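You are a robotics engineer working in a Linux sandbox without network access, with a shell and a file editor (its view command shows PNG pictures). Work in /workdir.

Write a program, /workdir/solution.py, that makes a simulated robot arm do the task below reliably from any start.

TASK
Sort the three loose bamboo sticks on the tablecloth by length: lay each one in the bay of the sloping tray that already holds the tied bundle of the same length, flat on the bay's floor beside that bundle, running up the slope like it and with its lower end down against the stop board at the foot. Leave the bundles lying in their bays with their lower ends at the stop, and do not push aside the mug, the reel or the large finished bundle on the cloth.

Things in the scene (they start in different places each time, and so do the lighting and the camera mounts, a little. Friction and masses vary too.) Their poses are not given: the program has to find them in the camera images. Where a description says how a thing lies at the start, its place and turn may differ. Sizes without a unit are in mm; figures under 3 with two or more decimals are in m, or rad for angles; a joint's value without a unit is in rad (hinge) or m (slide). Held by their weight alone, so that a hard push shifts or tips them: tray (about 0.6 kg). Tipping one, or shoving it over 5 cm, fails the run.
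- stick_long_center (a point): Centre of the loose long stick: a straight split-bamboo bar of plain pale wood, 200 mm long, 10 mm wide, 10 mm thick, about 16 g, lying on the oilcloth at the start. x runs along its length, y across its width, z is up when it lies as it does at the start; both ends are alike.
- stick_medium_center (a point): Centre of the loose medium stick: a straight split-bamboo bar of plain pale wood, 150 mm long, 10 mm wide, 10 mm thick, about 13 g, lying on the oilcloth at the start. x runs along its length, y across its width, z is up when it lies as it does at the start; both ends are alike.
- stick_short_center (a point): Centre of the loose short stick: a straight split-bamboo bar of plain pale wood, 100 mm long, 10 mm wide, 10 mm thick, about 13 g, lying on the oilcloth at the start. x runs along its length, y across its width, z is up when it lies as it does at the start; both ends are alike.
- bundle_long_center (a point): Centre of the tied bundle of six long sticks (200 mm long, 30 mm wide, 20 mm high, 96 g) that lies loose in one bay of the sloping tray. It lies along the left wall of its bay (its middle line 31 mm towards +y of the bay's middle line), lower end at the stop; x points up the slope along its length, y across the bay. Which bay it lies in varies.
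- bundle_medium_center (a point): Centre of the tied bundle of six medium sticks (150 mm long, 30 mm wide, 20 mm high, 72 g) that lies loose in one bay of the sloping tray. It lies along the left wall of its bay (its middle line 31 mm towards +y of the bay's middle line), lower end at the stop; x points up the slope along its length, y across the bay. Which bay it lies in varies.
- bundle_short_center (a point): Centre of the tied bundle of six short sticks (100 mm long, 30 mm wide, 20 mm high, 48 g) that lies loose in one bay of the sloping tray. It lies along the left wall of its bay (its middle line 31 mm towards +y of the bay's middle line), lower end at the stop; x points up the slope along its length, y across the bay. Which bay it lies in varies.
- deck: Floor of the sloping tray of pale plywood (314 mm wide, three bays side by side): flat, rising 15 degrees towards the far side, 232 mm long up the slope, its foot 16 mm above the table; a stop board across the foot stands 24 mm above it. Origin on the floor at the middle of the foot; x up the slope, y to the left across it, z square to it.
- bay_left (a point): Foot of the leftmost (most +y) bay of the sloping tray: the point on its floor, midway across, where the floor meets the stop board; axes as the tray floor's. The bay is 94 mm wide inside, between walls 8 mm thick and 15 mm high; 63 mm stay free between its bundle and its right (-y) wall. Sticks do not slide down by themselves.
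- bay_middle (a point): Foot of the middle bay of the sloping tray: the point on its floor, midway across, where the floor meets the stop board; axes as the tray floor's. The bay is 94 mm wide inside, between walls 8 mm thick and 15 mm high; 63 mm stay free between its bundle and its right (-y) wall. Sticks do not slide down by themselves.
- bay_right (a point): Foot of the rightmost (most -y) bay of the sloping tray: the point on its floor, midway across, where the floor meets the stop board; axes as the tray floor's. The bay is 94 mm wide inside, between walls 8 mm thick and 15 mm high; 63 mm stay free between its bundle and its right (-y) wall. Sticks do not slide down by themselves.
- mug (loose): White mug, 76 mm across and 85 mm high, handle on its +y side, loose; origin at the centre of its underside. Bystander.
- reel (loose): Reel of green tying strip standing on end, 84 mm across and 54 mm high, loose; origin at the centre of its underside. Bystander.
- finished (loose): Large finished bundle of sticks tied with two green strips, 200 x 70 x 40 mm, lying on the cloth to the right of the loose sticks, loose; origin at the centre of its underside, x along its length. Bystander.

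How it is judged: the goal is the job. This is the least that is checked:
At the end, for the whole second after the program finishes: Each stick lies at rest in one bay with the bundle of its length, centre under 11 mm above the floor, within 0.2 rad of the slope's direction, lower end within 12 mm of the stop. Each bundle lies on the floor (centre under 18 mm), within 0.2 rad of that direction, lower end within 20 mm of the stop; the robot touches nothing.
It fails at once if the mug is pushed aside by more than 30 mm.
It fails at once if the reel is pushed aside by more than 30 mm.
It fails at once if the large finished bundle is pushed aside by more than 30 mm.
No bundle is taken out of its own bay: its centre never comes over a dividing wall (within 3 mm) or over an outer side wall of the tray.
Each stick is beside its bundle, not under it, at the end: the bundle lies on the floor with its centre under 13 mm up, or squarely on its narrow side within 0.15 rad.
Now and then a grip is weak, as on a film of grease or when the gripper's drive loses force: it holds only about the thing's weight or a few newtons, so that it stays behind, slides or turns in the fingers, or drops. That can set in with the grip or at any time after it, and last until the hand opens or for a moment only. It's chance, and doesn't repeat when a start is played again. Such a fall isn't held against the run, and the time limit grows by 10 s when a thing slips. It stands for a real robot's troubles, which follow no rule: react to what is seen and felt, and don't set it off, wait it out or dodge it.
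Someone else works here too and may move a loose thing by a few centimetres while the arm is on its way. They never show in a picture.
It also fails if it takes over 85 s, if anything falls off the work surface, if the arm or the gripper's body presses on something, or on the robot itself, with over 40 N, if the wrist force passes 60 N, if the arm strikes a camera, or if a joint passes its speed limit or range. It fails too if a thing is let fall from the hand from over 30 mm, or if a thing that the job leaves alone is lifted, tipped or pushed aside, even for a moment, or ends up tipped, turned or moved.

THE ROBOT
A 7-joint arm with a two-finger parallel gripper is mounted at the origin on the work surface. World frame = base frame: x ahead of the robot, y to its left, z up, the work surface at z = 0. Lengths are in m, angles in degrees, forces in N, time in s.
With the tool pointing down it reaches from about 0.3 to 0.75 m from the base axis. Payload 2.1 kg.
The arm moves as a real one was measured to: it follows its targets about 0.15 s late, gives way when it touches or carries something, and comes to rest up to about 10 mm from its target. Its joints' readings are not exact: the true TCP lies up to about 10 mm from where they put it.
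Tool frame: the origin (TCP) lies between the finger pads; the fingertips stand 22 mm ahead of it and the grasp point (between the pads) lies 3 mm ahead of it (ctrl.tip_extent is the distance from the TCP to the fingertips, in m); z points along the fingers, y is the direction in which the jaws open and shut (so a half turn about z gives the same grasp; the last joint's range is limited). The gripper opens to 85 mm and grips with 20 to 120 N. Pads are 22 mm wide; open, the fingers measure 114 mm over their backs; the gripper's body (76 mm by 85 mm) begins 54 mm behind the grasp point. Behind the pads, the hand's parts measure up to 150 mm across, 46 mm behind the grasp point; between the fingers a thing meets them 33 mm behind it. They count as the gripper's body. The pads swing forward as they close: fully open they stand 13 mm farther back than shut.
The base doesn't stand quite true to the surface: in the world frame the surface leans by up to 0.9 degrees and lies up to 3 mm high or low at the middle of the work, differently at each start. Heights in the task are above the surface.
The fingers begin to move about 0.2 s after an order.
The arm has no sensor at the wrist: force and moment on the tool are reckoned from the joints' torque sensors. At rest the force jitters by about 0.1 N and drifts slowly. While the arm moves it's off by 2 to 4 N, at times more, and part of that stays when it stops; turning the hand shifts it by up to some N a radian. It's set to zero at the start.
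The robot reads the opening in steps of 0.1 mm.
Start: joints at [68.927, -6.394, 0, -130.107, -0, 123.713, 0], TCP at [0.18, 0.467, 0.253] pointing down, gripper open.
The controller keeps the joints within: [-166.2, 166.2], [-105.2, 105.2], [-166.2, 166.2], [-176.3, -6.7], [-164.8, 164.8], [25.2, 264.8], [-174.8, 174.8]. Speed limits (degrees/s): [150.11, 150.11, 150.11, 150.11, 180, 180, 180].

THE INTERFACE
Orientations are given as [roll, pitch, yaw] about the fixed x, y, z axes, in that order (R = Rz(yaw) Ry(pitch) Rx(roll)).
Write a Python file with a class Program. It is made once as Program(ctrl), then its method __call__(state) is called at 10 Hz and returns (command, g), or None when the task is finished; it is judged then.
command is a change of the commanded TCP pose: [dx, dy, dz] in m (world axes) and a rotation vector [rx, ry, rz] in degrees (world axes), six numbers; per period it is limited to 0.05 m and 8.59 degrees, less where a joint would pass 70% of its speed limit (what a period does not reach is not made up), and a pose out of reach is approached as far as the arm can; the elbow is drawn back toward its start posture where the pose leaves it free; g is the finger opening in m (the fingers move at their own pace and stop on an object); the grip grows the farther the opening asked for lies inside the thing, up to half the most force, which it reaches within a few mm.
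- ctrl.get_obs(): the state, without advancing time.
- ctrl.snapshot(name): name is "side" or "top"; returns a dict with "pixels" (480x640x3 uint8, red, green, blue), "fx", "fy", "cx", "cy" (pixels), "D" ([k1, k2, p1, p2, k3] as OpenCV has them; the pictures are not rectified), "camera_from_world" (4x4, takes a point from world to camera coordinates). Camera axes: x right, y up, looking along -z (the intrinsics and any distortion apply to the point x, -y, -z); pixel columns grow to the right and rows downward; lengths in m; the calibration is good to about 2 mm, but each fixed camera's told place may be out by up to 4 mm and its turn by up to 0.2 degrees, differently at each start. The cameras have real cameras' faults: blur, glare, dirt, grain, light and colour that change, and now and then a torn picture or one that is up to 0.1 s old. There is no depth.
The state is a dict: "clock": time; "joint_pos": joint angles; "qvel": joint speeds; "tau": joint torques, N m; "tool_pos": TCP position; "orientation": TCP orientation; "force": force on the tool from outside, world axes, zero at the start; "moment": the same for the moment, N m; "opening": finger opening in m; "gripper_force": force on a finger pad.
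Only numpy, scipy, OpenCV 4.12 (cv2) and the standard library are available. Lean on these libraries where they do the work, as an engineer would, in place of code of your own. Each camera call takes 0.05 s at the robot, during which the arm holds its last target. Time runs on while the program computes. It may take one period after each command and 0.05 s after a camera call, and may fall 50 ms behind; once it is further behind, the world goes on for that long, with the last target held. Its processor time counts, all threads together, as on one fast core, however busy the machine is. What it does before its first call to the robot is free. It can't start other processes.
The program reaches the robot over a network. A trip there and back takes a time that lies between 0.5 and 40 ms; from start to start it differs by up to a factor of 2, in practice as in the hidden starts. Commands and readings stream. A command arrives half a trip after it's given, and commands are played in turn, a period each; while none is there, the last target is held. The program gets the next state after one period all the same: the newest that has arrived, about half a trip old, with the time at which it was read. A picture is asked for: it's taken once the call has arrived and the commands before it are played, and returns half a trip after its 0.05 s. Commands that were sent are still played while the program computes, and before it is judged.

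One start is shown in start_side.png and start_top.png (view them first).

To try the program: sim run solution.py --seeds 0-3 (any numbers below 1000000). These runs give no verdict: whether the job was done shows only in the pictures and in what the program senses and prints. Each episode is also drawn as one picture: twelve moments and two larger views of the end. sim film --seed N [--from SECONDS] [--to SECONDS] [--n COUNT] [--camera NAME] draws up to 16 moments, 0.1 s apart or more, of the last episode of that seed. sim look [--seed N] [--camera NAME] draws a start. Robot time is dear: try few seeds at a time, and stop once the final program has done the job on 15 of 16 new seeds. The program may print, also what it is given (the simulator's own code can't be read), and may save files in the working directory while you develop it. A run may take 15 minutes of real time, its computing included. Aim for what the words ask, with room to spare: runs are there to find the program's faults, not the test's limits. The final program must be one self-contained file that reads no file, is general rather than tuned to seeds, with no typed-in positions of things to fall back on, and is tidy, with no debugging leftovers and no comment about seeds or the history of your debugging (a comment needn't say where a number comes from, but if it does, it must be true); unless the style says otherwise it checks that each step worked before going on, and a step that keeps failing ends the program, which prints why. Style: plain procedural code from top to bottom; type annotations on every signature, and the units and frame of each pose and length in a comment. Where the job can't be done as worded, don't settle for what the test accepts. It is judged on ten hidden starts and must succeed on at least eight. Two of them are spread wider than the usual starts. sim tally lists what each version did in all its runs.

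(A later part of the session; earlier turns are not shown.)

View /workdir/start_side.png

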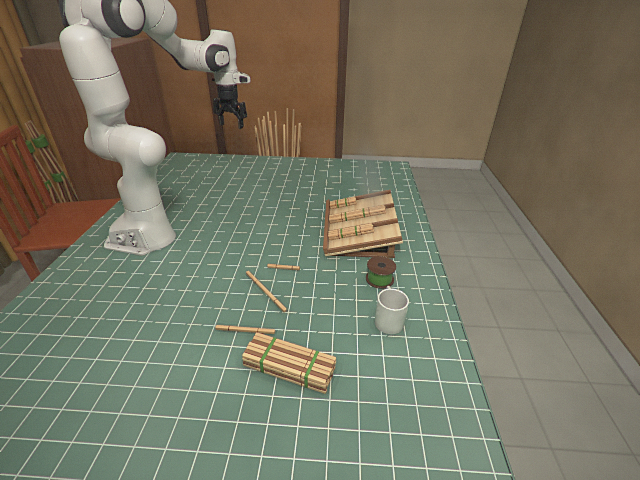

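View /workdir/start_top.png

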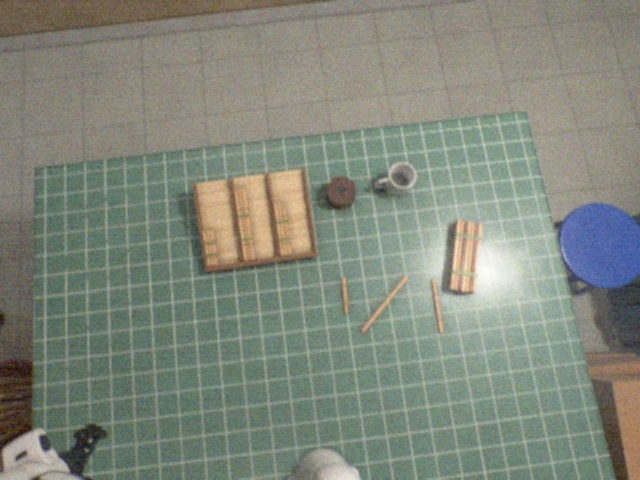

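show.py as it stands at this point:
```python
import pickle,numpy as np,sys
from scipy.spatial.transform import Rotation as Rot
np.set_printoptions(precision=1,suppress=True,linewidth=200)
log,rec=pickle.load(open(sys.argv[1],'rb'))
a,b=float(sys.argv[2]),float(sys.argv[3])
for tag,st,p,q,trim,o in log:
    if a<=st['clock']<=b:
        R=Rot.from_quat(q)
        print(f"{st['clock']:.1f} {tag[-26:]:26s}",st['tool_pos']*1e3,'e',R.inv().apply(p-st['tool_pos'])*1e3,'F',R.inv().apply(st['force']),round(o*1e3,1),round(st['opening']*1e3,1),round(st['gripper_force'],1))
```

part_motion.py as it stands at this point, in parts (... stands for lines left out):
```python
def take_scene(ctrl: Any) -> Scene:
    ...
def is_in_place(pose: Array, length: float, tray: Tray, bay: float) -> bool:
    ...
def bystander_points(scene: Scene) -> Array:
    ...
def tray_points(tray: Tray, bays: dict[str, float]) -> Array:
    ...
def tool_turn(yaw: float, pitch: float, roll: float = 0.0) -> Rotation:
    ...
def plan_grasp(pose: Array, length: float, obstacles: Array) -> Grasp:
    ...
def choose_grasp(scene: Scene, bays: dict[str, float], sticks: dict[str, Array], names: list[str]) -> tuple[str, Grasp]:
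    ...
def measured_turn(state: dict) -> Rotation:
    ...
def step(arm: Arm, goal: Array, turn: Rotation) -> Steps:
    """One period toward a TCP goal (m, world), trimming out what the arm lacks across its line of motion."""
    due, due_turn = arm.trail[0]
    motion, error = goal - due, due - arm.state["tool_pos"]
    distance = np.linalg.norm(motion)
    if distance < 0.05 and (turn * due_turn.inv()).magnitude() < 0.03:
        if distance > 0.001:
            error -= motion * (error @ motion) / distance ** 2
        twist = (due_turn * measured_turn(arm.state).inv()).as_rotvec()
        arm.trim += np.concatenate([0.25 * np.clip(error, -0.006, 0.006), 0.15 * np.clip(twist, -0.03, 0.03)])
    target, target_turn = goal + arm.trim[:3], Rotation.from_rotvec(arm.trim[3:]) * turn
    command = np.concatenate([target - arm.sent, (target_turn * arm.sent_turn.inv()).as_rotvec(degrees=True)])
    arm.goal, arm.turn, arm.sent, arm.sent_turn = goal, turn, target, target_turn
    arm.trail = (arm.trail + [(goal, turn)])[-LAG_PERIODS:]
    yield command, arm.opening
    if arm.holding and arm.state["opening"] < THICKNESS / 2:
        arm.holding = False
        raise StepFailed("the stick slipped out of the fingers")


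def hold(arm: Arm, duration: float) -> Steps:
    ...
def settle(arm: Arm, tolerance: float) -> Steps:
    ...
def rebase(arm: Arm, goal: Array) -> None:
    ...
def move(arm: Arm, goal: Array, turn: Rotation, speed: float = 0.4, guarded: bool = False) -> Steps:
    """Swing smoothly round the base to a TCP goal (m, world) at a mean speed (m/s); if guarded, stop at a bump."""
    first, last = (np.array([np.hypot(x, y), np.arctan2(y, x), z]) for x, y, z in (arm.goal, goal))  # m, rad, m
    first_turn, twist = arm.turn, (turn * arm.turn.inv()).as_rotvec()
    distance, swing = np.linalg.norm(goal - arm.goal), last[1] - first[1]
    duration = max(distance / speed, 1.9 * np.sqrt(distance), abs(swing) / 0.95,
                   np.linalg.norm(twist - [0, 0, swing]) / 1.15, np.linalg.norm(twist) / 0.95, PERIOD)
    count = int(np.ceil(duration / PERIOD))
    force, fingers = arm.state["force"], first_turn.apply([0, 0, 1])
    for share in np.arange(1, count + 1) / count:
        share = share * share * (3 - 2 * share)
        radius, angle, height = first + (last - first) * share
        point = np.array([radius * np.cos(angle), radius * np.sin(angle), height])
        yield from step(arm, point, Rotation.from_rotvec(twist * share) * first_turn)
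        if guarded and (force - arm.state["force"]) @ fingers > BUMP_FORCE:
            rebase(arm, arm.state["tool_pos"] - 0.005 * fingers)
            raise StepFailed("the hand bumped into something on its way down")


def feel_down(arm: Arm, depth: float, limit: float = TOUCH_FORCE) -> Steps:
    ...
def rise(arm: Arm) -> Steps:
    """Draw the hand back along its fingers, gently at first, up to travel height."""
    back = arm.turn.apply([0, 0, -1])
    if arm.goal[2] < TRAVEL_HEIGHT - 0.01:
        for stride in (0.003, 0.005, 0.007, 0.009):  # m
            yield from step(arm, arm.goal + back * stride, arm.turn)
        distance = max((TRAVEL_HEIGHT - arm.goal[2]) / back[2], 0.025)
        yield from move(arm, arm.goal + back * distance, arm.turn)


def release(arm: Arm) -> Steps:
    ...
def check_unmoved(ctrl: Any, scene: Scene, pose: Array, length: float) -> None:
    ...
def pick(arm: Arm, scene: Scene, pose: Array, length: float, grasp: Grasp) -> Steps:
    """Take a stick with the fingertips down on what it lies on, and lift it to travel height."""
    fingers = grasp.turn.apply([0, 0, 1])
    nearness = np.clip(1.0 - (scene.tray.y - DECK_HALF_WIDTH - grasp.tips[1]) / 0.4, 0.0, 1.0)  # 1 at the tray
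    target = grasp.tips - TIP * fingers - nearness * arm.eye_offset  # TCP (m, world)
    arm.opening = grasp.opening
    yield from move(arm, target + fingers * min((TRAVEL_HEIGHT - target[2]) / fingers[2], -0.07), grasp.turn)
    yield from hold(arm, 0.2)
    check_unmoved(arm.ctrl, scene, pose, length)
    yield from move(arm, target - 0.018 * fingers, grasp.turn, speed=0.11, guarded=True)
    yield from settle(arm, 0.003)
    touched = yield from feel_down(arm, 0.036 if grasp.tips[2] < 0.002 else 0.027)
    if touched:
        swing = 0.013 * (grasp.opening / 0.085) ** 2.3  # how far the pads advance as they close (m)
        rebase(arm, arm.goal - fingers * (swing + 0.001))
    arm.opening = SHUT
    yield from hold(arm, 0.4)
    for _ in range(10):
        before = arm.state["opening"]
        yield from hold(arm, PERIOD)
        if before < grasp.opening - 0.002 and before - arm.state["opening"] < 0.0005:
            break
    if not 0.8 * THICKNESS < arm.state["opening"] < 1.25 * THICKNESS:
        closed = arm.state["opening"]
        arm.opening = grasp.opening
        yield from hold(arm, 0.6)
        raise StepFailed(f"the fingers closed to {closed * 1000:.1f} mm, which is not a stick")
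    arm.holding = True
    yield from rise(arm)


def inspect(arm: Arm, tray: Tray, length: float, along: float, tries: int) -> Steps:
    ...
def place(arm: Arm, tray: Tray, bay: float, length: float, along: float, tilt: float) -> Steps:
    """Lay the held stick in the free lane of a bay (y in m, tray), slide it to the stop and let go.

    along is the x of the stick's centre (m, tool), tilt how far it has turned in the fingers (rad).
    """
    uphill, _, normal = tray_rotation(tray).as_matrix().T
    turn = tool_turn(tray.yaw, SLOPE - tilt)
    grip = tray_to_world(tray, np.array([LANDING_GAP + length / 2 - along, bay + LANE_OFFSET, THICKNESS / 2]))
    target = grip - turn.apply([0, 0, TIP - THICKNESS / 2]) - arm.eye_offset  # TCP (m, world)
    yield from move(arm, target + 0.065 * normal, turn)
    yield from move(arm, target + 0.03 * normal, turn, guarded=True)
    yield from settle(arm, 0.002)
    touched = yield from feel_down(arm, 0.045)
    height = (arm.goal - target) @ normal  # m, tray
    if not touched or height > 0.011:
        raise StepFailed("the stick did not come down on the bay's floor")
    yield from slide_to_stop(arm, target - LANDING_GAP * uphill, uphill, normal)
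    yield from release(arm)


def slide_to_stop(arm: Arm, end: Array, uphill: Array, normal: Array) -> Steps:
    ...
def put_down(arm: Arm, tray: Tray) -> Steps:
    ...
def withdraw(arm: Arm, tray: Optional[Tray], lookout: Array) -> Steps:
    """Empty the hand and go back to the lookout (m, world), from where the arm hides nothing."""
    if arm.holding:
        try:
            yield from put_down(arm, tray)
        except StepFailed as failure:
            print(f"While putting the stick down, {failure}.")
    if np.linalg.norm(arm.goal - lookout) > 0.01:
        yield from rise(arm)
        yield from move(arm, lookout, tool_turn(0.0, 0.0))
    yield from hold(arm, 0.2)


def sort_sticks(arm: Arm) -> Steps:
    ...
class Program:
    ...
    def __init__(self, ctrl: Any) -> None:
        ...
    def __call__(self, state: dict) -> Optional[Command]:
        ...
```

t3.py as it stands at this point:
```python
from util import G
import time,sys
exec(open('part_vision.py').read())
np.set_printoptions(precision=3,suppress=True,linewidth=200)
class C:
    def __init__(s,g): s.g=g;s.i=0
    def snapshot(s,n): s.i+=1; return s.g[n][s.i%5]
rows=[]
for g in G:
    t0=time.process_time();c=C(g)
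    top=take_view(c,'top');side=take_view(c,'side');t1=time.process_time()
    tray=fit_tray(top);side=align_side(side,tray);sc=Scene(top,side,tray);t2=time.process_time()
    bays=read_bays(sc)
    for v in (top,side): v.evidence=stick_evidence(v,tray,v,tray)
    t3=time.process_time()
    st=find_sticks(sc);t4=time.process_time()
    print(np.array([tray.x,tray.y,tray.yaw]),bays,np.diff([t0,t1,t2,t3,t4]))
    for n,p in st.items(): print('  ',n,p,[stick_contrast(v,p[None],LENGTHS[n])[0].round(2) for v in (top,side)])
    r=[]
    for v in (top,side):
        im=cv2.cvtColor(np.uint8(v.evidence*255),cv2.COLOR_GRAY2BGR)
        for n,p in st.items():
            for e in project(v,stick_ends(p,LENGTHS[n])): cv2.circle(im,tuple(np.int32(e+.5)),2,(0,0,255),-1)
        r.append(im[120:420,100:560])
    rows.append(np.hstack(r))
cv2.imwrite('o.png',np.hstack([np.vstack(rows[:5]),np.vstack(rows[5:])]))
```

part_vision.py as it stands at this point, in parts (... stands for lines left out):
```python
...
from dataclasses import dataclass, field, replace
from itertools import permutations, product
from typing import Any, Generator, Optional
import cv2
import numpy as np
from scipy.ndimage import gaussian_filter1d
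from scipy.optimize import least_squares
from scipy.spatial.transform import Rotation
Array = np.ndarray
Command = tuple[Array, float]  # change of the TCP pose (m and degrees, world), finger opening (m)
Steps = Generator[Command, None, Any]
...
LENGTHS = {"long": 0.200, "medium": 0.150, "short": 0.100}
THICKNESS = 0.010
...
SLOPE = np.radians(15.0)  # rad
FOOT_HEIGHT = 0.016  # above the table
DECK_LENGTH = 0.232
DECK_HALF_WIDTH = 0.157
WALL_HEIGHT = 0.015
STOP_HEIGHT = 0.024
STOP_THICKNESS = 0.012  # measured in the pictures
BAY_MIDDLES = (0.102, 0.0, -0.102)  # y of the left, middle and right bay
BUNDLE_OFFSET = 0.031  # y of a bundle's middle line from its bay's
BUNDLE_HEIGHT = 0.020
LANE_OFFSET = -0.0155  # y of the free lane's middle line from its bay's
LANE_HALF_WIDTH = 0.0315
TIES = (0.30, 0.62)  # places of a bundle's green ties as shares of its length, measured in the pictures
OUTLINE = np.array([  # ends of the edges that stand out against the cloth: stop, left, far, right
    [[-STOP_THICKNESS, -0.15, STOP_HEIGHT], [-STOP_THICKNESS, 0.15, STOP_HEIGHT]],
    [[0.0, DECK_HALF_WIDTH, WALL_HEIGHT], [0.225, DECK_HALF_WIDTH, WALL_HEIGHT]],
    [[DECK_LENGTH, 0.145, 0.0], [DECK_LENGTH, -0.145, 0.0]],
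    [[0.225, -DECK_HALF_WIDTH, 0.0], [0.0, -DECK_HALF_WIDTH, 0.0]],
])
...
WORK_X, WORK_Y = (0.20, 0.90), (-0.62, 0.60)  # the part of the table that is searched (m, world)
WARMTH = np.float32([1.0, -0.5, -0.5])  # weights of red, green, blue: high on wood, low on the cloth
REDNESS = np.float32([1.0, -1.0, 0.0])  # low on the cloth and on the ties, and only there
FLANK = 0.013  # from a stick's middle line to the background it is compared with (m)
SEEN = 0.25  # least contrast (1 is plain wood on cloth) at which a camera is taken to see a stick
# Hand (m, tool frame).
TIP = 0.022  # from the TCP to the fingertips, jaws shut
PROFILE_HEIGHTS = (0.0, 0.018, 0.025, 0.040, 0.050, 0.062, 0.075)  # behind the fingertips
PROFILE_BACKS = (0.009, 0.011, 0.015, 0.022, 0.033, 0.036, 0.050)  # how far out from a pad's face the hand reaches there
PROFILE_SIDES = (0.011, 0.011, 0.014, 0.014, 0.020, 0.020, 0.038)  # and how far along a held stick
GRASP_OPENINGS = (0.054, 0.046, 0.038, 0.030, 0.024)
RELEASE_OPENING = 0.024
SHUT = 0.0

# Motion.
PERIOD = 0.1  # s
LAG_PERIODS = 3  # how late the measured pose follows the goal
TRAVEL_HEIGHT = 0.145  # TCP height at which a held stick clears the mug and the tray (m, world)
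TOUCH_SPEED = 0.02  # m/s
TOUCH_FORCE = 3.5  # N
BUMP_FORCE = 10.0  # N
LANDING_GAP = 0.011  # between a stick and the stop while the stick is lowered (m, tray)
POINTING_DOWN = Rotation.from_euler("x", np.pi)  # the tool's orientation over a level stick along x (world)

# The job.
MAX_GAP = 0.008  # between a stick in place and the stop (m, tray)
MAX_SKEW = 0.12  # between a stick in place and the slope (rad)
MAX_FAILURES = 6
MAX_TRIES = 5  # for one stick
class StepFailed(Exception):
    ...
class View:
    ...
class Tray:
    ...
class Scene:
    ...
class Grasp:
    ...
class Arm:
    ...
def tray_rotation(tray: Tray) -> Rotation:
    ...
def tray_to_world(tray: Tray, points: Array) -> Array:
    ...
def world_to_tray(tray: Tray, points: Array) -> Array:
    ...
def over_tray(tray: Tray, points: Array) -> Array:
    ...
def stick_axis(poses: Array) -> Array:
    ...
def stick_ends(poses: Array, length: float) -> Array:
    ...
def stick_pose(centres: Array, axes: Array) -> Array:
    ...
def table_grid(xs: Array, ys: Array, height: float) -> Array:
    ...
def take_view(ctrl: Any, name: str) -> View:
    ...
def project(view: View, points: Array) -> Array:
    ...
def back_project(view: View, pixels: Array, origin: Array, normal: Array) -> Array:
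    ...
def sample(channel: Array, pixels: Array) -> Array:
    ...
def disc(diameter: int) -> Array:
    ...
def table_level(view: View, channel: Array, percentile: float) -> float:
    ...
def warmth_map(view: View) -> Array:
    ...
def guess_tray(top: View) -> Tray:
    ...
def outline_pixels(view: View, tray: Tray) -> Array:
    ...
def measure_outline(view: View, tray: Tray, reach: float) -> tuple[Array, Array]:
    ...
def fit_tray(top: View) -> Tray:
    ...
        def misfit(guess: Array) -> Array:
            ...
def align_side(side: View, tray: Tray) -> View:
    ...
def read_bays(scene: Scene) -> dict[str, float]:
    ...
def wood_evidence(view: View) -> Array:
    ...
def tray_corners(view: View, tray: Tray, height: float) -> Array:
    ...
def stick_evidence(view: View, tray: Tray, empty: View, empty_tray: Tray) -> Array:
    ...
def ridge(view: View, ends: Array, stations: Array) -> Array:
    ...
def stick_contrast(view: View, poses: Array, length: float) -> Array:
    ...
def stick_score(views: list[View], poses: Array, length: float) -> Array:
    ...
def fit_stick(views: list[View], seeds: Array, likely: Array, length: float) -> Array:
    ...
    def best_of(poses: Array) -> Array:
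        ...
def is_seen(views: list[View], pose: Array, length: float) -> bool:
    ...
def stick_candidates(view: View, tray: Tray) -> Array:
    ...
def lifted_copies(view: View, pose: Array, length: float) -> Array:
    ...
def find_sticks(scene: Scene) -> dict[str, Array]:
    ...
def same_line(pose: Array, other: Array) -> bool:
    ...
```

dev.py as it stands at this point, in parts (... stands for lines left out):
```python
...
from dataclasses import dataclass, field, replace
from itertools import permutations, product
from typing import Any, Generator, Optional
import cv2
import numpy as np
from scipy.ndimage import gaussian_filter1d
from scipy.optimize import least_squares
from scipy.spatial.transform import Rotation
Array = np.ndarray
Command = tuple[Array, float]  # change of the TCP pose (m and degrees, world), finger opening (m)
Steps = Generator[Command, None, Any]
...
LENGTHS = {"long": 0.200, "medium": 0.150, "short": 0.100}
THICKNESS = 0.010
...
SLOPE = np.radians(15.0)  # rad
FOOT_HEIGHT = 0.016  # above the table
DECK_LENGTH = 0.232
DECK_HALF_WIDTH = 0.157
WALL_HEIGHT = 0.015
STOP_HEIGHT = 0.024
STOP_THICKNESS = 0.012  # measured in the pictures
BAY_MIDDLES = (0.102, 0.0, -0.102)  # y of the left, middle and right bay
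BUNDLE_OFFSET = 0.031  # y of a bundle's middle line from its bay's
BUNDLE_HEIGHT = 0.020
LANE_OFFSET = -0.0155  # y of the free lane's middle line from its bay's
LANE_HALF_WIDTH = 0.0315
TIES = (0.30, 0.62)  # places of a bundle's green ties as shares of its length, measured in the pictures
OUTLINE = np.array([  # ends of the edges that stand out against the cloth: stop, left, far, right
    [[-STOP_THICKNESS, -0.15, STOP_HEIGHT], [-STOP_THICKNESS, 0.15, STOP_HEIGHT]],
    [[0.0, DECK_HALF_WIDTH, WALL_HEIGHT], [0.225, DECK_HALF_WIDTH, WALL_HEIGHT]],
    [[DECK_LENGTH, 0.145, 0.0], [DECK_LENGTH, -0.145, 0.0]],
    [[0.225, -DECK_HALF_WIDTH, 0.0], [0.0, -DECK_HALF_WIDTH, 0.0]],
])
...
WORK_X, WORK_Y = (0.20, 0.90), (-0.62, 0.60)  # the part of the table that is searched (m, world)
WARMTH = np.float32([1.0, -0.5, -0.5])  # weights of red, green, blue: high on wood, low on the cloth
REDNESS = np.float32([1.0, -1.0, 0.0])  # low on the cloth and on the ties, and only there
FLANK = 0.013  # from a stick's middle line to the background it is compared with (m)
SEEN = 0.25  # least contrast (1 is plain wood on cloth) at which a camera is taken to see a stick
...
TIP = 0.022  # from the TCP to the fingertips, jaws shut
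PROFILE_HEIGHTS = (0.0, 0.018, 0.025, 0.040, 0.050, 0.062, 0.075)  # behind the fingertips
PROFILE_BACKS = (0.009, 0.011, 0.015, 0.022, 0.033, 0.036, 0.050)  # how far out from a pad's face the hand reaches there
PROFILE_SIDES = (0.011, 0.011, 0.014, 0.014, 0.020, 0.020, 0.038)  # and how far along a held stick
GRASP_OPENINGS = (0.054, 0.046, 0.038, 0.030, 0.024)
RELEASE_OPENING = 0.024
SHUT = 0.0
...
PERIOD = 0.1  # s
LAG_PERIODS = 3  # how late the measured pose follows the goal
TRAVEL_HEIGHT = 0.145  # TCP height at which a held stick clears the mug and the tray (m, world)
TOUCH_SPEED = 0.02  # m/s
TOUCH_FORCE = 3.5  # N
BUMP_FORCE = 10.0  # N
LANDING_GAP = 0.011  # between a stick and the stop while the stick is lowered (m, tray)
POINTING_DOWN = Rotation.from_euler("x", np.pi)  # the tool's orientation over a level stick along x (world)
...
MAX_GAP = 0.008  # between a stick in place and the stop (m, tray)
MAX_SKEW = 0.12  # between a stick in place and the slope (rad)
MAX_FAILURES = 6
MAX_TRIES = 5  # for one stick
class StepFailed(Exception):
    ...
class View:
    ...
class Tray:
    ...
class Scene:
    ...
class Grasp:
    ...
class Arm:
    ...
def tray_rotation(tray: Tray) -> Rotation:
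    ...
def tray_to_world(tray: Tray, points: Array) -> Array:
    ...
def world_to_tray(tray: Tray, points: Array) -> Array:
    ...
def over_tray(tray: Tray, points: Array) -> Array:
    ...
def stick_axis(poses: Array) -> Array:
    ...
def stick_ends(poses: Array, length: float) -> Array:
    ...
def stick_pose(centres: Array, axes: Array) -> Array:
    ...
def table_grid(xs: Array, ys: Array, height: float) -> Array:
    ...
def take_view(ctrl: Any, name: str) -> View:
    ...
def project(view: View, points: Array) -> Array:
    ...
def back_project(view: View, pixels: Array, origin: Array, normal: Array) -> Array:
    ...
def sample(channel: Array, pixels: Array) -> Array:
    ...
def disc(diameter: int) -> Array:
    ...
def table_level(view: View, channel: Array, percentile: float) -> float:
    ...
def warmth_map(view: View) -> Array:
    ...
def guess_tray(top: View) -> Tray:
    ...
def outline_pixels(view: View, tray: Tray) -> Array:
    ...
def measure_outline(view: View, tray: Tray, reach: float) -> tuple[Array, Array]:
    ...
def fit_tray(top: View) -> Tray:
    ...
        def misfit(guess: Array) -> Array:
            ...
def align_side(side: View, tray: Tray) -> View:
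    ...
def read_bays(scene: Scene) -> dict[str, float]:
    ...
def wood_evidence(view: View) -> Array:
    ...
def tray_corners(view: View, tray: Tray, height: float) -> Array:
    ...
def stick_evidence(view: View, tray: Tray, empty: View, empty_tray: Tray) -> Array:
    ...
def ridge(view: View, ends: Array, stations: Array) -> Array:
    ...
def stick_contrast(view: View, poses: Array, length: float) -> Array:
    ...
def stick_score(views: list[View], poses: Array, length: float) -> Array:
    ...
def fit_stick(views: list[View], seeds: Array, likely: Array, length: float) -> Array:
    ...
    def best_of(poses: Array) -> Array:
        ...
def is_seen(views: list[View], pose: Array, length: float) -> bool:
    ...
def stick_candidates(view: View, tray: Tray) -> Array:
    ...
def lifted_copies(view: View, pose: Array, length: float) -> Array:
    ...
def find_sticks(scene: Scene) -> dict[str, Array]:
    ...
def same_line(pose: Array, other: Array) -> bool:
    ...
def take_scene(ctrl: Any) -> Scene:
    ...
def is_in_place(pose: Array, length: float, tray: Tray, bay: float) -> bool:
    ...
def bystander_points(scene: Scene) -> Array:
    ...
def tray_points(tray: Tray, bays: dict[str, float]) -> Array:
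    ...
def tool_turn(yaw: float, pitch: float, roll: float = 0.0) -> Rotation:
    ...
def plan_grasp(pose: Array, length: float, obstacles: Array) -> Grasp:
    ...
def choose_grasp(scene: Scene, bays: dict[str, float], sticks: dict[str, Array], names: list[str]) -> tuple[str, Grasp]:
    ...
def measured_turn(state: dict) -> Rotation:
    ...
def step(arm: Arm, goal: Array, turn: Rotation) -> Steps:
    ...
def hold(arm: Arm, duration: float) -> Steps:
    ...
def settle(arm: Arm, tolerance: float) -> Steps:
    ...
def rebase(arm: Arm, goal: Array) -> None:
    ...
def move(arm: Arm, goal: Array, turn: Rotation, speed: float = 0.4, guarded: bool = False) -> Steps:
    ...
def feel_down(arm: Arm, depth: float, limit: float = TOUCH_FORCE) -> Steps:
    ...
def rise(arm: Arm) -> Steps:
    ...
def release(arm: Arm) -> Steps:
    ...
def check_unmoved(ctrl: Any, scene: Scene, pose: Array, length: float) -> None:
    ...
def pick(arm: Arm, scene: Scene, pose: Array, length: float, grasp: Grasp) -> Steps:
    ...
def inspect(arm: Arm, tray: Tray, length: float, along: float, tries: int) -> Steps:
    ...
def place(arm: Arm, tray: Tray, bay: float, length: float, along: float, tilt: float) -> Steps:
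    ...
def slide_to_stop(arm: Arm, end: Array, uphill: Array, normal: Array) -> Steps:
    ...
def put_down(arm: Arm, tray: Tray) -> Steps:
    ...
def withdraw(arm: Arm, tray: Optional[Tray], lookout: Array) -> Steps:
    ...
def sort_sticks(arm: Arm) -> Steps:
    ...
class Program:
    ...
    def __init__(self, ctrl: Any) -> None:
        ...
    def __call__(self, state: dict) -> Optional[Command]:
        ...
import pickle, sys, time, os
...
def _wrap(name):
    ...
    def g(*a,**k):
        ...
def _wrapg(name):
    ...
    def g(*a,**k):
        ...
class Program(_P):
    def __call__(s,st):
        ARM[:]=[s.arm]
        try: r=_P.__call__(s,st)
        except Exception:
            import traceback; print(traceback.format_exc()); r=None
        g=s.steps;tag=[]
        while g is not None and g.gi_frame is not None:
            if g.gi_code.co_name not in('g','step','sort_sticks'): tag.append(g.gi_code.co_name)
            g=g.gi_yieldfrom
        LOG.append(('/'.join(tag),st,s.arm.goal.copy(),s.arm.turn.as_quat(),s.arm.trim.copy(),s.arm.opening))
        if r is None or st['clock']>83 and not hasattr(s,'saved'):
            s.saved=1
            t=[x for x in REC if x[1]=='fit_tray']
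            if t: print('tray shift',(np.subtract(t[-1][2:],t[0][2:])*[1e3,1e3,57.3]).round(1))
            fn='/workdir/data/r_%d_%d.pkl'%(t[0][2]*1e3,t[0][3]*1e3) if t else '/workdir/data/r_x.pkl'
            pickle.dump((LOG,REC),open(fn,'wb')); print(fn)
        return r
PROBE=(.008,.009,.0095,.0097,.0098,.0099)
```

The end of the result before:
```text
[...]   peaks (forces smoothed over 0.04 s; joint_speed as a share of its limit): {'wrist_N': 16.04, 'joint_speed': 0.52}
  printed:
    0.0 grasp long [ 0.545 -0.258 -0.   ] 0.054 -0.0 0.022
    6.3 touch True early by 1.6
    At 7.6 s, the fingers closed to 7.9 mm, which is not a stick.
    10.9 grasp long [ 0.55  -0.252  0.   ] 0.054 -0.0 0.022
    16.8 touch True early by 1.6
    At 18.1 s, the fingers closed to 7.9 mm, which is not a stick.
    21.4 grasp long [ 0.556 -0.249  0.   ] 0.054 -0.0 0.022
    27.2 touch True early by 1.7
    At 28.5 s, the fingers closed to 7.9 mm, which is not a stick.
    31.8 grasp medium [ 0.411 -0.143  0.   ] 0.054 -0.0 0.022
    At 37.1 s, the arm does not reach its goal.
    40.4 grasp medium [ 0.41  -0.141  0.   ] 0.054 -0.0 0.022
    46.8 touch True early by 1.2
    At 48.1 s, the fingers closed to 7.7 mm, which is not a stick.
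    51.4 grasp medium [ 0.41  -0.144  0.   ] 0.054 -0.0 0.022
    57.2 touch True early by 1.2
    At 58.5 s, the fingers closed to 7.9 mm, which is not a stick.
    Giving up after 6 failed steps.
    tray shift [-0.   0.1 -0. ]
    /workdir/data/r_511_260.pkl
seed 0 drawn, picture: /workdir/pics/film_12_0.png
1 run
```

```bash
cd /workdir; python3 show.py data/r_511_260.pkl 0 9;  python3 show.py data/r_511_260.pkl 34 37.3
```

View /workdir/pics/film_12_0.png

```text
0.0 pick/move                  [179.6 466.1 253. ] e [0.5 3.8 0.5] F [0. 0. 0.] 54.0 85.4 0.0
0.7 pick/move                  [179.6 466.1 253. ] e [ 2.3 14.9  2. ] F [-0.4  0.1 -0. ] 54.0 85.4 0.0
0.8 pick/move                  [180.3 465.8 253. ] e [ 6.  31.7  4.3] F [ 0.4 -0.9  0.6] 54.0 85.4 0.0
0.8 pick/move                  [185.8 463.6 252.9] e [11.9 49.1  7.3] F [ 0.1 -1.5 -0.6] 54.0 74.3 0.0
0.9 pick/move                  [199.2 457.8 251.8] e [19.5 62.8 10. ] F [-0.8 -2.2 -0. ] 54.0 60.3 0.0
1.1 pick/move                  [219.3 448.3 248.9] e [28.4 72.9 11.6] F [-0.1 -1.6  1.5] 54.0 54.0 0.0
1.1 pick/move                  [244.9 436.9 245.1] e [36.5 81.5 12.8] F [-0.4 -0.5  0.8] 54.0 54.0 0.0
1.2 pick/move                  [274.6 423.2 240.8] e [44.  89.3 13.9] F [-0.8 -0.  -0.8] 54.0 54.0 0.0
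1.4 pick/move                  [307.5 405.8 236. ] e [51.4 95.7 14.9] F [-0.3 -0.2  1. ] 54.0 54.0 0.0
1.4 pick/move                  [342.9 383.5 230.7] e [ 58.5 100.   15.7] F [0.6 0.1 1.4] 54.0 54.0 0.0
1.6 pick/move                  [379.5 355.5 224.9] e [ 65.2 102.2  16.3] F [ 1.7 -0.7  1.4] 54.0 54.0 0.0
1.6 pick/move                  [415.7 322.  219. ] e [ 71.3 102.5  16.7] F [ 3.9 -1.   3. ] 54.0 54.0 0.0
1.8 pick/move                  [449.5 283.7 212.9] e [ 77.2 101.7  17.2] F [ 1.9 -0.2  2.5] 54.0 54.0 0.0
1.9 pick/move                  [478.9 242.8 207. ] e [ 83.8 101.2  17.7] F [4.5 1.6 0.8] 54.0 54.0 0.0
1.9 pick/move                  [503.5 200.5 201.2] e [ 91.3 100.9  18.2] F [ 4.1 -0.6  1.8] 54.0 54.0 0.0
2.0 pick/move                  [523.6 156.2 195.4] e [98.3 99.3 18.5] F [5.7 1.2 0.7] 54.0 54.0 0.0
2.1 pick/move                  [539.4 110.  189.7] e [103.6  95.6  18.6] F [4.  0.4 0.5] 54.0 54.0 0.0
2.2 pick/move                  [550.6  62.3 184. ] e [106.5  89.8  18.4] F [5.3 1.7 0.1] 54.0 54.0 0.0
2.4 pick/move                  [557.2  13.8 178.5] e [106.1  81.6  17.8] F [7.4 1.6 2.3] 54.0 54.0 0.0
2.5 pick/move                  [559.4 -34.5 173. ] e [102.1  71.4  16.8] F [6.2 0.7 0.6] 54.0 54.0 0.0
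2.5 pick/move                  [557.6 -80.6 167.9] e [95.  59.9 15.5] F [8.2 0.5 0.8] 54.0 54.0 0.0
2.6 pick/move                  [ 552.8 -122.   163.2] e [85.9 48.1 13.9] F [7.6 1.8 1.8] 54.0 54.0 0.0
2.8 pick/move                  [ 546.3 -157.6  159.1] e [75.2 36.1 12.1] F [8.3 2.  0.2] 54.0 54.0 0.0
2.9 pick/move                  [ 539.3 -186.8  155.5] e [62.9 23.8 10. ] F [9.1 2.4 1.2] 54.0 54.0 0.0
3.0 pick/move                  [ 532.7 -209.8  152.8] e [48.7 10.4  7.8] F [ 8.   1.8 -0.7] 54.0 54.0 0.0
3.0 pick/hold                  [ 527.4 -226.2  151. ] e [36.4 -1.6  6. ] F [9.4 0.2 1.9] 54.0 54.0 0.0
3.1 pick/hold                  [ 525.  -234.   149.9] e [30.5 -7.3  4.9] F [9.6 3.5 1.8] 54.0 54.0 0.0
3.2 pick/move                  [ 525.8 -233.8  149.3] e [30.3 -6.5  7.3] F [ 8.9  2.7 -0.2] 54.0 54.0 0.0
3.5 pick/move                  [ 529.5 -230.9  148.6] e [31.2 -1.9 14.5] F [6.5 4.2 0.3] 54.0 54.0 0.0
3.6 pick/move                  [ 529.7 -232.   148. ] e [30.1 -2.2 25.7] F [7.5 4.1 1.3] 54.0 54.0 0.0
3.7 pick/move                  [ 530.3 -233.2  144.4] e [28.8 -2.2 36.4] F [7.7 2.8 0.8] 54.0 54.0 0.0
3.8 pick/move                  [ 530.9 -234.9  135.9] e [27.  -2.4 43.4] F [ 9.6  2.  -1.1] 54.0 54.0 0.0
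3.9 pick/move                  [ 531.5 -236.7  122.6] e [25.1 -2.6 45.6] F [ 6.6  2.2 -0.3] 54.0 54.0 0.0
4.0 pick/move                  [ 532.2 -238.   106.2] e [23.6 -2.6 43.5] F [ 5.7  1.9 -0.2] 54.0 54.0 0.0
4.1 pick/move                  [ 533.2 -239.3   89.3] e [22.  -2.3 38.4] F [9.3 1.9 0.2] 54.0 54.0 0.0
4.2 pick/move                  [ 534.7 -240.9   73.7] e [19.9 -1.7 30.7] F [8.1 0.9 0.3] 54.0 54.0 0.0
4.3 pick/move                  [ 536.4 -242.8   60.3] e [17.5 -0.9 20.3] F [6.8 3.1 2.1] 54.0 54.0 0.0
4.4 pick/settle/hold           [ 538.4 -244.7   49.9] e [14.9 -0.   9.9] F [6.8 2.8 1.8] 54.0 54.0 0.0
4.5 pick/settle/hold           [ 540.6 -246.7   43.8] e [12.1  1.1  3.8] F [ 8.3  3.3 -0.4] 54.0 54.0 0.0
4.6 pick/settle/hold           [ 543.3 -248.4   42.3] e [9.4 2.8 2.3] F [6.8 4.2 0.4] 54.0 54.0 0.0
4.7 pick/settle/hold           [ 546.1 -250.    43.6] e [6.8 4.6 3.6] F [ 7.2  2.9 -0.2] 54.0 54.0 0.0
4.8 pick/settle/hold           [ 547.8 -251.2   44.5] e [4.9 5.5 4.5] F [7.6 3.2 1.2] 54.0 54.0 0.0
4.9 pick/settle/hold           [ 547.9 -252.    44.2] e [4.1 5.3 4.2] F [7.3 2.8 1.3] 54.0 54.0 0.0
5.0 pick/settle/hold           [ 547.4 -252.7   43.2] e [3.7 4.5 3.2] F [6.9 3.5 1.7] 54.0 54.0 0.0
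5.1 pick/settle/hold           [ 546.7 -253.7   41.8] e [3.2 3.4 1.8] F [7.7 3.3 0.7] 54.0 54.0 0.0
5.2 pick/settle/hold           [ 546.  -255.    40.7] e [2.3 2.2 0.7] F [ 8.2  3.8 -0.8] 54.0 54.0 0.0
5.3 pick/feel_down             [ 545.6 -256.2   40. ] e [1.4 1.3 2. ] F [7.9 2.2 1.2] 54.0 54.0 0.0
5.4 pick/feel_down             [ 545.4 -257.1   39.7] e [0.7 0.7 3.7] F [7.5 2.7 0.3] 54.0 54.0 0.0
5.5 pick/feel_down             [ 545.  -257.5   39.1] e [0.5 0.3 5.1] F [8.5 2.4 0.4] 54.0 54.0 0.0
5.6 pick/feel_down             [ 544.5 -257.6   37.6] e [ 0.6 -0.2  5.6] F [7.5 3.1 0.2] 54.0 54.0 0.0
5.7 pick/feel_down             [ 544.2 -257.7   35.4] e [ 0.7 -0.5  5.4] F [9.3 1.8 0.8] 54.0 54.0 0.0
5.8 pick/feel_down             [ 544.2 -257.8   33. ] e [ 0.6 -0.6  5. ] F [7.  2.4 0.6] 54.0 54.0 0.0
5.9 pick/feel_down             [ 544.4 -258.    30.9] e [ 0.3 -0.5  4.9] F [9.  2.3 0.3] 54.0 54.0 0.0
6.0 pick/feel_down             [ 544.6 -258.1   28.9] e [ 0.1 -0.4  4.9] F [7.4 2.  0.5] 54.0 54.0 0.0
6.1 pick/feel_down             [ 544.8 -258.2   27. ] e [-0.  -0.3  5. ] F [6.9 1.9 1.5] 54.0 54.0 0.0
6.2 pick/feel_down             [ 544.9 -258.2   25.1] e [-0.1 -0.1  5.1] F [8.9 1.4 0.8] 54.0 54.0 0.0
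6.3 pick/hold                  [ 545.1 -258.2   23.6] e [-0.2  0.  -5.6] F [ 4.7  3.9 -2.1] 0.0 54.0 1.0
6.4 pick/hold                  [ 545.5 -258.4   23.5] e [-0.5  0.3 -5.6] F [ 4.9  3.8 -5.1] 0.0 54.0 2.6
6.5 pick/hold                  [ 546.2 -258.8   24. ] e [-1.1  0.7 -5.1] F [7.2 2.2 1.2] 0.0 54.0 0.0
6.6 pick/hold                  [ 548.6 -260.1   25.9] e [-3.4  2.3 -3.2] F [6.8 2.6 0.7] 0.0 42.0 0.0
6.7 pick/hold                  [ 549.5 -261.6   27.3] e [-5.2  2.4 -1.9] F [6.9 1.8 0.9] 0.0 27.0 0.0
6.8 pick/hold                  [ 549.4 -262.6   27.8] e [-6.   1.9 -1.3] F [6.5 3.4 1.6] 0.0 12.0 0.0
6.9 pick/hold                  [ 550.1 -262.2   28.6] e [-6.   2.7 -0.6] F [6.1 2.6 0.5] 0.0 7.9 61.3
7.0 pick/hold                  [ 550.5 -260.6   28.3] e [-4.7  3.8 -0.9] F [7.2 3.3 1.9] 54.0 7.9 61.4
7.1 pick/hold                  [ 550.6 -259.8   28.1] e [-4.   4.2 -1.1] F [7.2 3.4 0.2] 54.0 7.9 61.6
7.2 pick/hold                  [ 550.3 -259.7   28.1] e [-3.8  4.  -1.1] F [6.9 2.5 0.3] 54.0 7.9 61.6
7.3 pick/hold                  [ 548.8 -259.4   27.6] e [-2.9  2.8 -1.5] F [8.8 2.6 1.3] 54.0 20.0 0.0
7.4 pick/hold                  [ 547.1 -258.8   27.2] e [-1.6  1.5 -2. ] F [9.2 2.8 1.3] 54.0 34.9 0.0
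7.5 pick/hold                  [ 545.9 -258.4   27.4] e [-0.7  0.6 -1.8] F [9.1 1.  1.3] 54.0 49.8 0.0
7.6 withdraw/rise              [ 545.2 -258.1   28.1] e [-0.1  0.2 -4.1] F [8.8 0.3 1.6] 54.0 54.0 0.0
7.7 withdraw/rise              [ 544.9 -257.9   28.9] e [ 0.2 -0.  -8.2] F [8.4 0.2 2.1] 54.0 54.0 0.0
7.8 withdraw/rise              [ 545.1 -257.9   30.2] e [  0.    0.2 -13.9] F [8.7 0.9 2.1] 54.0 54.0 0.0
7.9 withdraw/rise              [ 546.3 -258.5   33.3] e [ -1.    1.  -19.8] F [7.6 0.6 2.2] 54.0 54.0 0.0
8.0 withdraw/rise/move         [ 548.2 -259.3   38.8] e [ -2.5   2.3 -21.1] F [7.9 2.1 1.2] 54.0 54.0 0.0
8.1 withdraw/rise/move         [ 549.1 -259.6   46.6] e [ -3.2   3.  -30.3] F [8.2 2.2 1.6] 54.0 54.0 0.0
8.2 withdraw/rise/move         [ 549.1 -259.5   55.8] e [ -3.1   3.  -43.3] F [7.6 3.2 1. ] 54.0 54.0 0.0
8.3 withdraw/rise/move         [ 548.7 -259.3   66.9] e [ -2.7   2.8 -54.3] F [7.9 2.9 1.4] 54.0 54.0 0.0
8.4 withdraw/rise/move         [ 548.6 -259.    84.1] e [ -2.5   2.8 -54.1] F [7.8 3.7 2.2] 54.0 54.0 0.0
8.5 withdraw/rise/move         [ 548.2 -258.5  107.5] e [ -1.8   2.7 -37.5] F [9.3 3.4 1.3] 54.0 54.0 0.0
8.6 withdraw/move              [ 546.9 -257.6  131.7] e [ -5.   -2.8 -14.1] F [9.3 3.2 0.7] 54.0 54.0 0.0
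8.7 withdraw/move              [ 544.5 -256.3  148.7] e [-15.8 -17.9   0.9] F [ 8.9  2.5 -0.3] 54.0 54.0 0.0
8.8 withdraw/move              [ 543.3 -253.1  154.1] e [-32.7 -38.9   3.1] F [7.7 4.2 0.1] 54.0 54.0 0.0
8.9 withdraw/move              [ 545.8 -241.6  152. ] e [-50.3 -59.5  -3.3] F [9.8 6.  0. ] 54.0 54.0 0.0
34.1 pick/move                  [ 459.8 -175.1  148. ] e [ -2.9 -59.3   2.3] F [ 0.3 -0.4 -0.2] 54.0 54.0 0.0
34.2 pick/move                  [ 452.  -196.1  144.3] e [ 14.3 -65.6  -0.7] F [0.4 1.2 0.9] 54.0 54.0 0.0
34.3 pick/hold                  [ 446.  -210.5  141.6] e [ 29.1 -70.2  -3.4] F [1.3 0.6 0.2] 54.0 54.0 0.0
34.4 pick/hold                  [ 442.6 -218.2  140.2] e [ 37.3 -72.6  -4.8] F [0.4 2.9 0.8] 54.0 54.0 0.0
34.5 pick/move                  [ 442.3 -219.3  139.9] e [ 38.3 -73.   -2.2] F [-0.1  1.4 -0.3] 54.0 54.0 0.0
34.7 pick/move                  [ 443.8 -214.1  137.9] e [ 33.3 -70.9   3.8] F [ 1.4  0.3 -1.6] 54.0 54.0 0.0
34.8 pick/move                  [ 443.1 -214.4  136.8] e [ 34.  -70.5  14.5] F [ 0.2  1.1 -1.4] 54.0 54.0 0.0
34.9 pick/move                  [ 441.2 -213.2  132.8] e [ 34.3 -68.3  24.8] F [1.6 2.  0.3] 54.0 54.0 0.0
35.0 pick/move                  [ 438.6 -210.8  124.4] e [ 34.1 -64.7  31.9] F [ 1.5  0.5 -1.5] 54.0 54.0 0.0
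35.1 pick/move                  [ 436.  -208.2  111.7] e [ 33.8 -61.2  34.8] F [0.6 1.2 1. ] 54.0 54.0 0.0
35.2 pick/move                  [ 433.9 -206.2   96.3] e [ 33.6 -58.2  33.6] F [ 0.7  1.2 -1.3] 54.0 54.0 0.0
35.3 pick/move                  [ 432.2 -204.5   79.9] e [ 33.5 -55.8  29. ] F [ 1.2  1.4 -0.2] 54.0 54.0 0.0
35.4 pick/move                  [ 430.8 -203.2   64.1] e [ 33.3 -53.9  21.2] F [ 0.5 -0.9  1.2] 54.0 54.0 0.0
35.5 pick/move                  [ 429.7 -201.9   50.1] e [ 33.  -52.3  10.1] F [-0.6  0.2  0.2] 54.0 54.0 0.0
35.6 pick/settle/hold           [ 428.9 -200.8   39.1] e [ 32.7 -50.9  -0.9] F [2.4 1.  1.1] 54.0 54.0 0.0
35.7 pick/settle/hold           [ 428.3 -199.9   32.3] e [ 32.4 -49.9  -7.7] F [-0.3 -0.2  0.1] 54.0 54.0 0.0
35.8 pick/settle/hold           [ 428.  -199.    30.1] e [ 31.9 -49.1  -9.9] F [-2.  -1.  -0.9] 54.0 54.0 0.0
35.9 pick/settle/hold           [ 428.  -198.3   29.5] e [ 31.4 -48.6 -10.5] F [-1.5  0.1 -1.5] 54.0 54.0 0.0
36.0 pick/settle/hold           [ 427.6 -197.4   28.8] e [ 30.9 -47.7 -11.2] F [-0.6  1.1 -2.5] 54.0 54.0 0.0
36.1 pick/settle/hold           [ 426.9 -196.2   28.3] e [ 30.5 -46.5 -11.7] F [ 0.5  1.2 -1.5] 54.0 54.0 0.0
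36.2 pick/settle/hold           [ 426.1 -194.8   28.7] e [ 29.9 -44.9 -11.3] F [ 1.3  2.  -0. ] 54.0 54.0 0.0
36.3 pick/settle/hold           [ 425.2 -193.1   30.2] e [ 29.2 -43.2  -9.8] F [-0.1  0.9  1.3] 54.0 54.0 0.0
36.4 pick/settle/hold           [ 424.1 -191.4   32.1] e [ 28.6 -41.2  -7.9] F [-0.2 -0.2  1.1] 54.0 54.0 0.0
36.5 pick/settle/hold           [ 422.7 -189.7   33.9] e [ 28.2 -39.   -6.1] F [0.6 1.3 0.4] 54.0 54.0 0.0
36.6 pick/settle/hold           [ 421.3 -188.1   35.6] e [ 27.9 -36.9  -4.4] F [-0.1 -0.3  1. ] 54.0 54.0 0.0
36.7 pick/settle/hold           [ 419.9 -186.5   37. ] e [ 27.6 -34.8  -3. ] F [-0.3  0.4  2. ] 54.0 54.0 0.0
36.8 pick/settle/hold           [ 418.5 -185.    38.4] e [ 27.3 -32.8  -1.6] F [ 1.1  1.9 -0.3] 54.0 54.0 0.0
36.9 pick/settle/hold           [ 417.  -183.4   39.4] e [ 27.  -30.6  -0.6] F [1.8 1.3 0.2] 54.0 54.0 0.0
37.0 pick/settle/hold           [ 415.4 -181.8   40.1] e [ 26.9 -28.3   0.1] F [0.9 1.8 2.1] 54.0 54.0 0.0
37.1 withdraw/rise              [ 413.6 -180.2   40.4] e [ 26.8 -26.   -2.6] F [ 0.2  2.3 -0.6] 54.0 54.0 0.0
37.2 withdraw/rise              [ 412.1 -178.7   40.6] e [ 26.6 -23.8  -7.4] F [-1.2  2.2 -0. ] 54.0 54.0 0.0
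```

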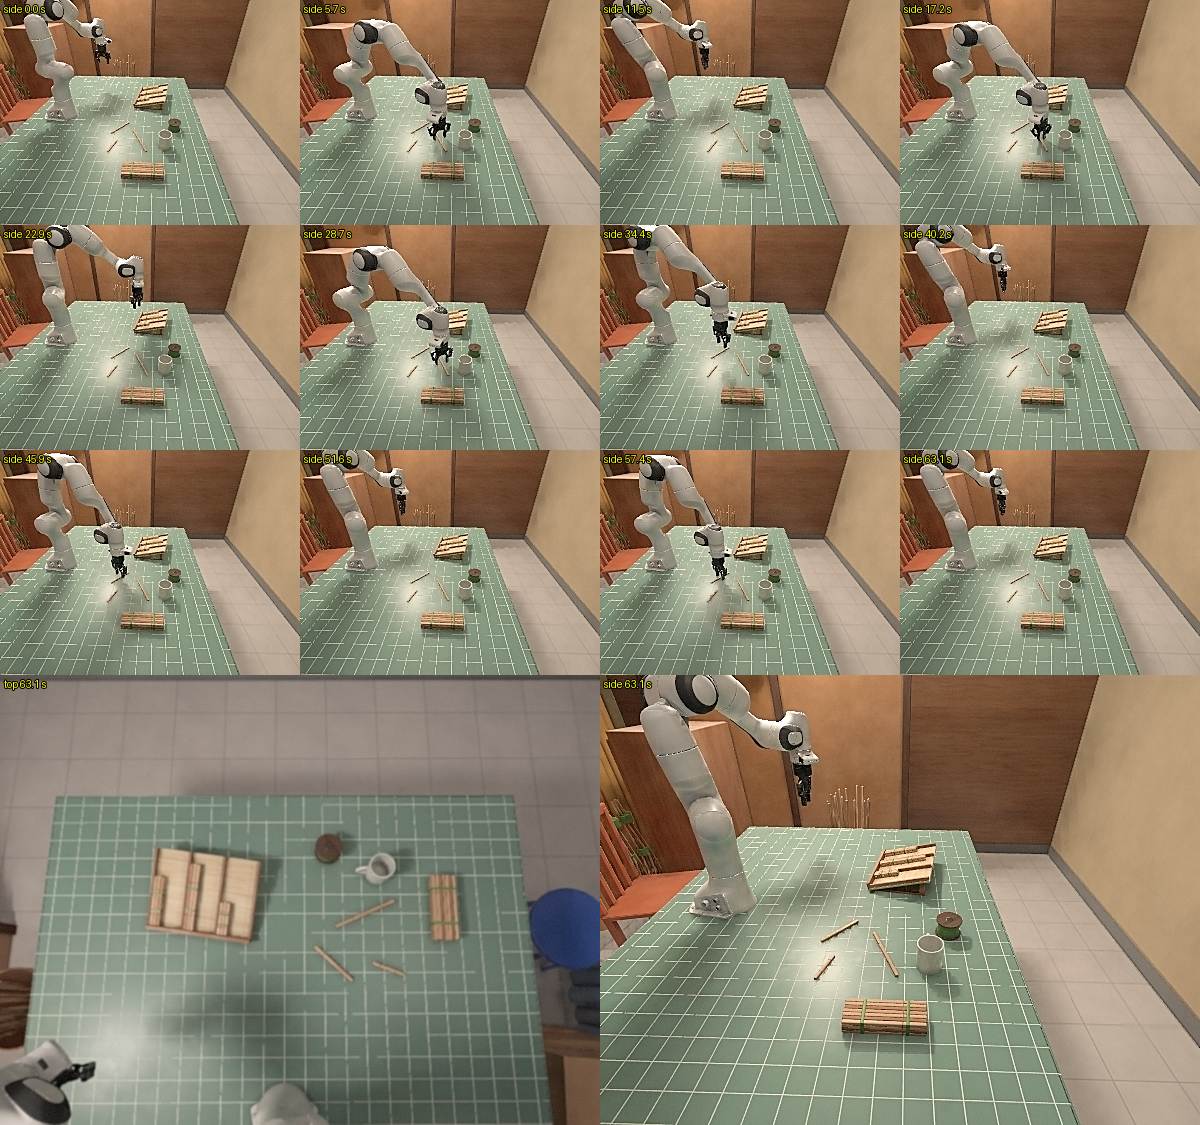

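```bash
cd /workdir; python3 - <<'E'
s=open('part_motion.py').read()
a=s.index('def move(');b=s.index('        radius, angle, height = first')
s=s[:a]+'''def move(arm: Arm, goal: Array, turn: Rotation, speed: float = TOP_SPEED, guarded: bool = False) -> Steps:
    """Swing smoothly round the base to a TCP goal (m, world) at up to speed (m/s); if guarded, stop at a bump."""
    first, last = (np.array([np.hypot(x, y), np.arctan2(y, x), z]) for x, y, z in (arm.goal, goal))  # m, rad, m
    first_turn, twist = arm.turn, (turn * arm.turn.inv()).as_rotvec()
    swing = last[1] - first[1]
    path = np.linalg.norm((last - first) * [1, max(first[0], last[0]), 1])  # m
    turning = max(abs(swing), np.linalg.norm(twist), 0.85 * np.linalg.norm(twist - [0, 0, swing]))  # rad
    cruise = max(path / speed, turning / TOP_TURN_RATE, 2 * PERIOD)  # s
    pace = np.convolve(np.ones(int(np.ceil(cruise / PERIOD))), [1, 2, 2, 2, 1])
    force, fingers = arm.state["force"], first_turn.apply([0, 0, 1])
    for share in np.cumsum(pace) / pace.sum():
'''+s[b:]
s=s.replace('''    command = np.concatenate([target - arm.sent, (target''','''    target = arm.sent + (target - arm.sent) * MAX_STRIDE / max(np.linalg.norm(target - arm.sent), MAX_STRIDE)
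    command = np.concatenate([target - arm.sent, (target''')
s=s.replace("0.8 * THICKNESS < arm.state[\"opening\"] < 1.25 * THICKNESS","GRIP_READINGS[0] < arm.state[\"opening\"] < GRIP_READINGS[1]")
s=s.replace("< THICKNESS / 2:\n        arm.holding","< GRIP_READINGS[0] / 2:\n        arm.holding")
s=s.replace("speed=0.11, guarded","speed=0.15, guarded").replace("(swing + 0.001)","swing / 2")
s=s.replace('''    yield from hold(arm, 0.2)
    check_unmoved''','''    yield from settle(arm, 0.007)
    check_unmoved''')
s=s.replace('''    yield from move(arm, target + 0.065 * normal, turn)
    yield from move(arm, target + 0.03 * normal, turn, guarded=True)''','''    yield from move(arm, target + 0.065 * normal, turn, speed=0.3)
    yield from move(arm, target + 0.028 * normal, turn, speed=0.1, guarded=True)''')
s=s.replace("/ back[2], 0.025)\n        yield from move(arm, arm.goal + back * distance, arm.turn)","/ back[2], 0.025)\n        yield from move(arm, arm.goal + back * distance, arm.turn, speed=0.25)")
open('part_motion.py','w').write(s)
s=open('part_vision.py').read()
s=s.replace("SHUT = 0.0\n","SHUT = 0.0\nGRIP_READINGS = (0.006, 0.0115)  # openings read on a stick; a firm grip reads about 2 mm under its size\n")
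s=s.replace("TOUCH_SPEED =","MAX_STRIDE = 0.049  # m per period; the controller drops what is over its limit\nTOP_SPEED = 0.47  # m/s\nTOP_TURN_RATE = 1.4  # rad/s\nTOUCH_SPEED =")
open('part_vision.py','w').write(s)
E
(cat part_vision.py part_motion.py part_dev.py; echo "PROBE=(.008,.009,.0095,.0097,.0098,.0099)") > dev.py; sim run dev.py --seeds 0
```

```text
seed 0: stopped at 85.00 s: out of time (85.0 s, 0.91 s of it while the program computed)
  peaks (forces smoothed over 0.04 s; joint_speed as a share of its limit): {'wrist_N': 17.95, 'joint_speed': 0.65}
  printed:
    0.0 grasp long [ 0.545 -0.258 -0.   ] 0.054 -0.0 0.022
    7.6 touch True early by 1.5
    11.9 inspect tray [511.8 260.1  -8.5] along -8.7 tilt -2.0 eye [  0.7   4.9 -13.6]
    17.0 touch True early by 0.2
    24.3  in tray 0.2 [[7.2, -7.4, 11.2], [207.1, -6.6, 7.4]] True
    24.3 grasp medium [ 0.411 -0.143  0.   ] 0.054 -0.0 0.022
    30.6 touch True early by -4.0
    34.7 inspect tray [512.  260.4  -8.5] along -9.9 tilt -2.4 eye [ 0.7  4.7 -9.9]
    40.4 touch True early by 2.4
    47.6  in tray 0.15 [[3.5, -8.1, 12.9], [153.4, -9.3, 11.0]] True
    47.6  in tray 0.2 [[8.6, -7.8, 11.3], [208.6, -7.0, 7.5]] False
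    47.6 grasp long [0.611 0.222 0.048] 0.024 -0.0 0.0019
    53.5 touch True early by 5.7
    At 54.6 s, the fingers closed to 0.0 mm, which is not a stick.
    57.4  in tray 0.15 [[2.7, -8.9, 13.1], [152.7, -8.6, 10.2]] True
    57.4  in tray 0.2 [[8.7, -7.9, 11.8], [208.6, -7.1, 7.0]] False
    57.4 grasp long [0.611 0.222 0.048] 0.024 -0.0 0.0018
    62.7 touch True early by 5.7
    At 63.8 s, the fingers closed to 0.0 mm, which is not a stick.
    66.6  in tray 0.15 [[3.2, -8.0, 11.0], [153.2, -9.0, 11.2]] True
    66.6  in tray 0.2 [[8.0, -11.7, 7.7], [207.9, -15.2, 11.0]] False
    66.6 grasp long [0.61  0.217 0.048] 0.024 -0.0 -0.0042
    71.8 touch True early by 10.4
    At 72.9 s, the fingers closed to 0.0 mm, which is not a stick.
    75.7  in tray 0.15 [[5.9, -5.9, 4.4], [155.9, -6.0, 4.4]] True
    75.7  in tray 0.2 [[8.5, -11.6, 5.8], [208.5, -13.2, 4.1]] False
    75.7 grasp long [0.613 0.221 0.044] 0.024 -0.0 -0.0036
    81.0 touch True early by 8.4
    At 82.1 s, the fingers closed to 5.3 mm, which is not a stick.
    tray shift [2.  3.4 0.2]
    /workdir/data/r_511_260.pkl
seed 0 drawn, picture: /workdir/pics/film_13_0.png
1 run
```

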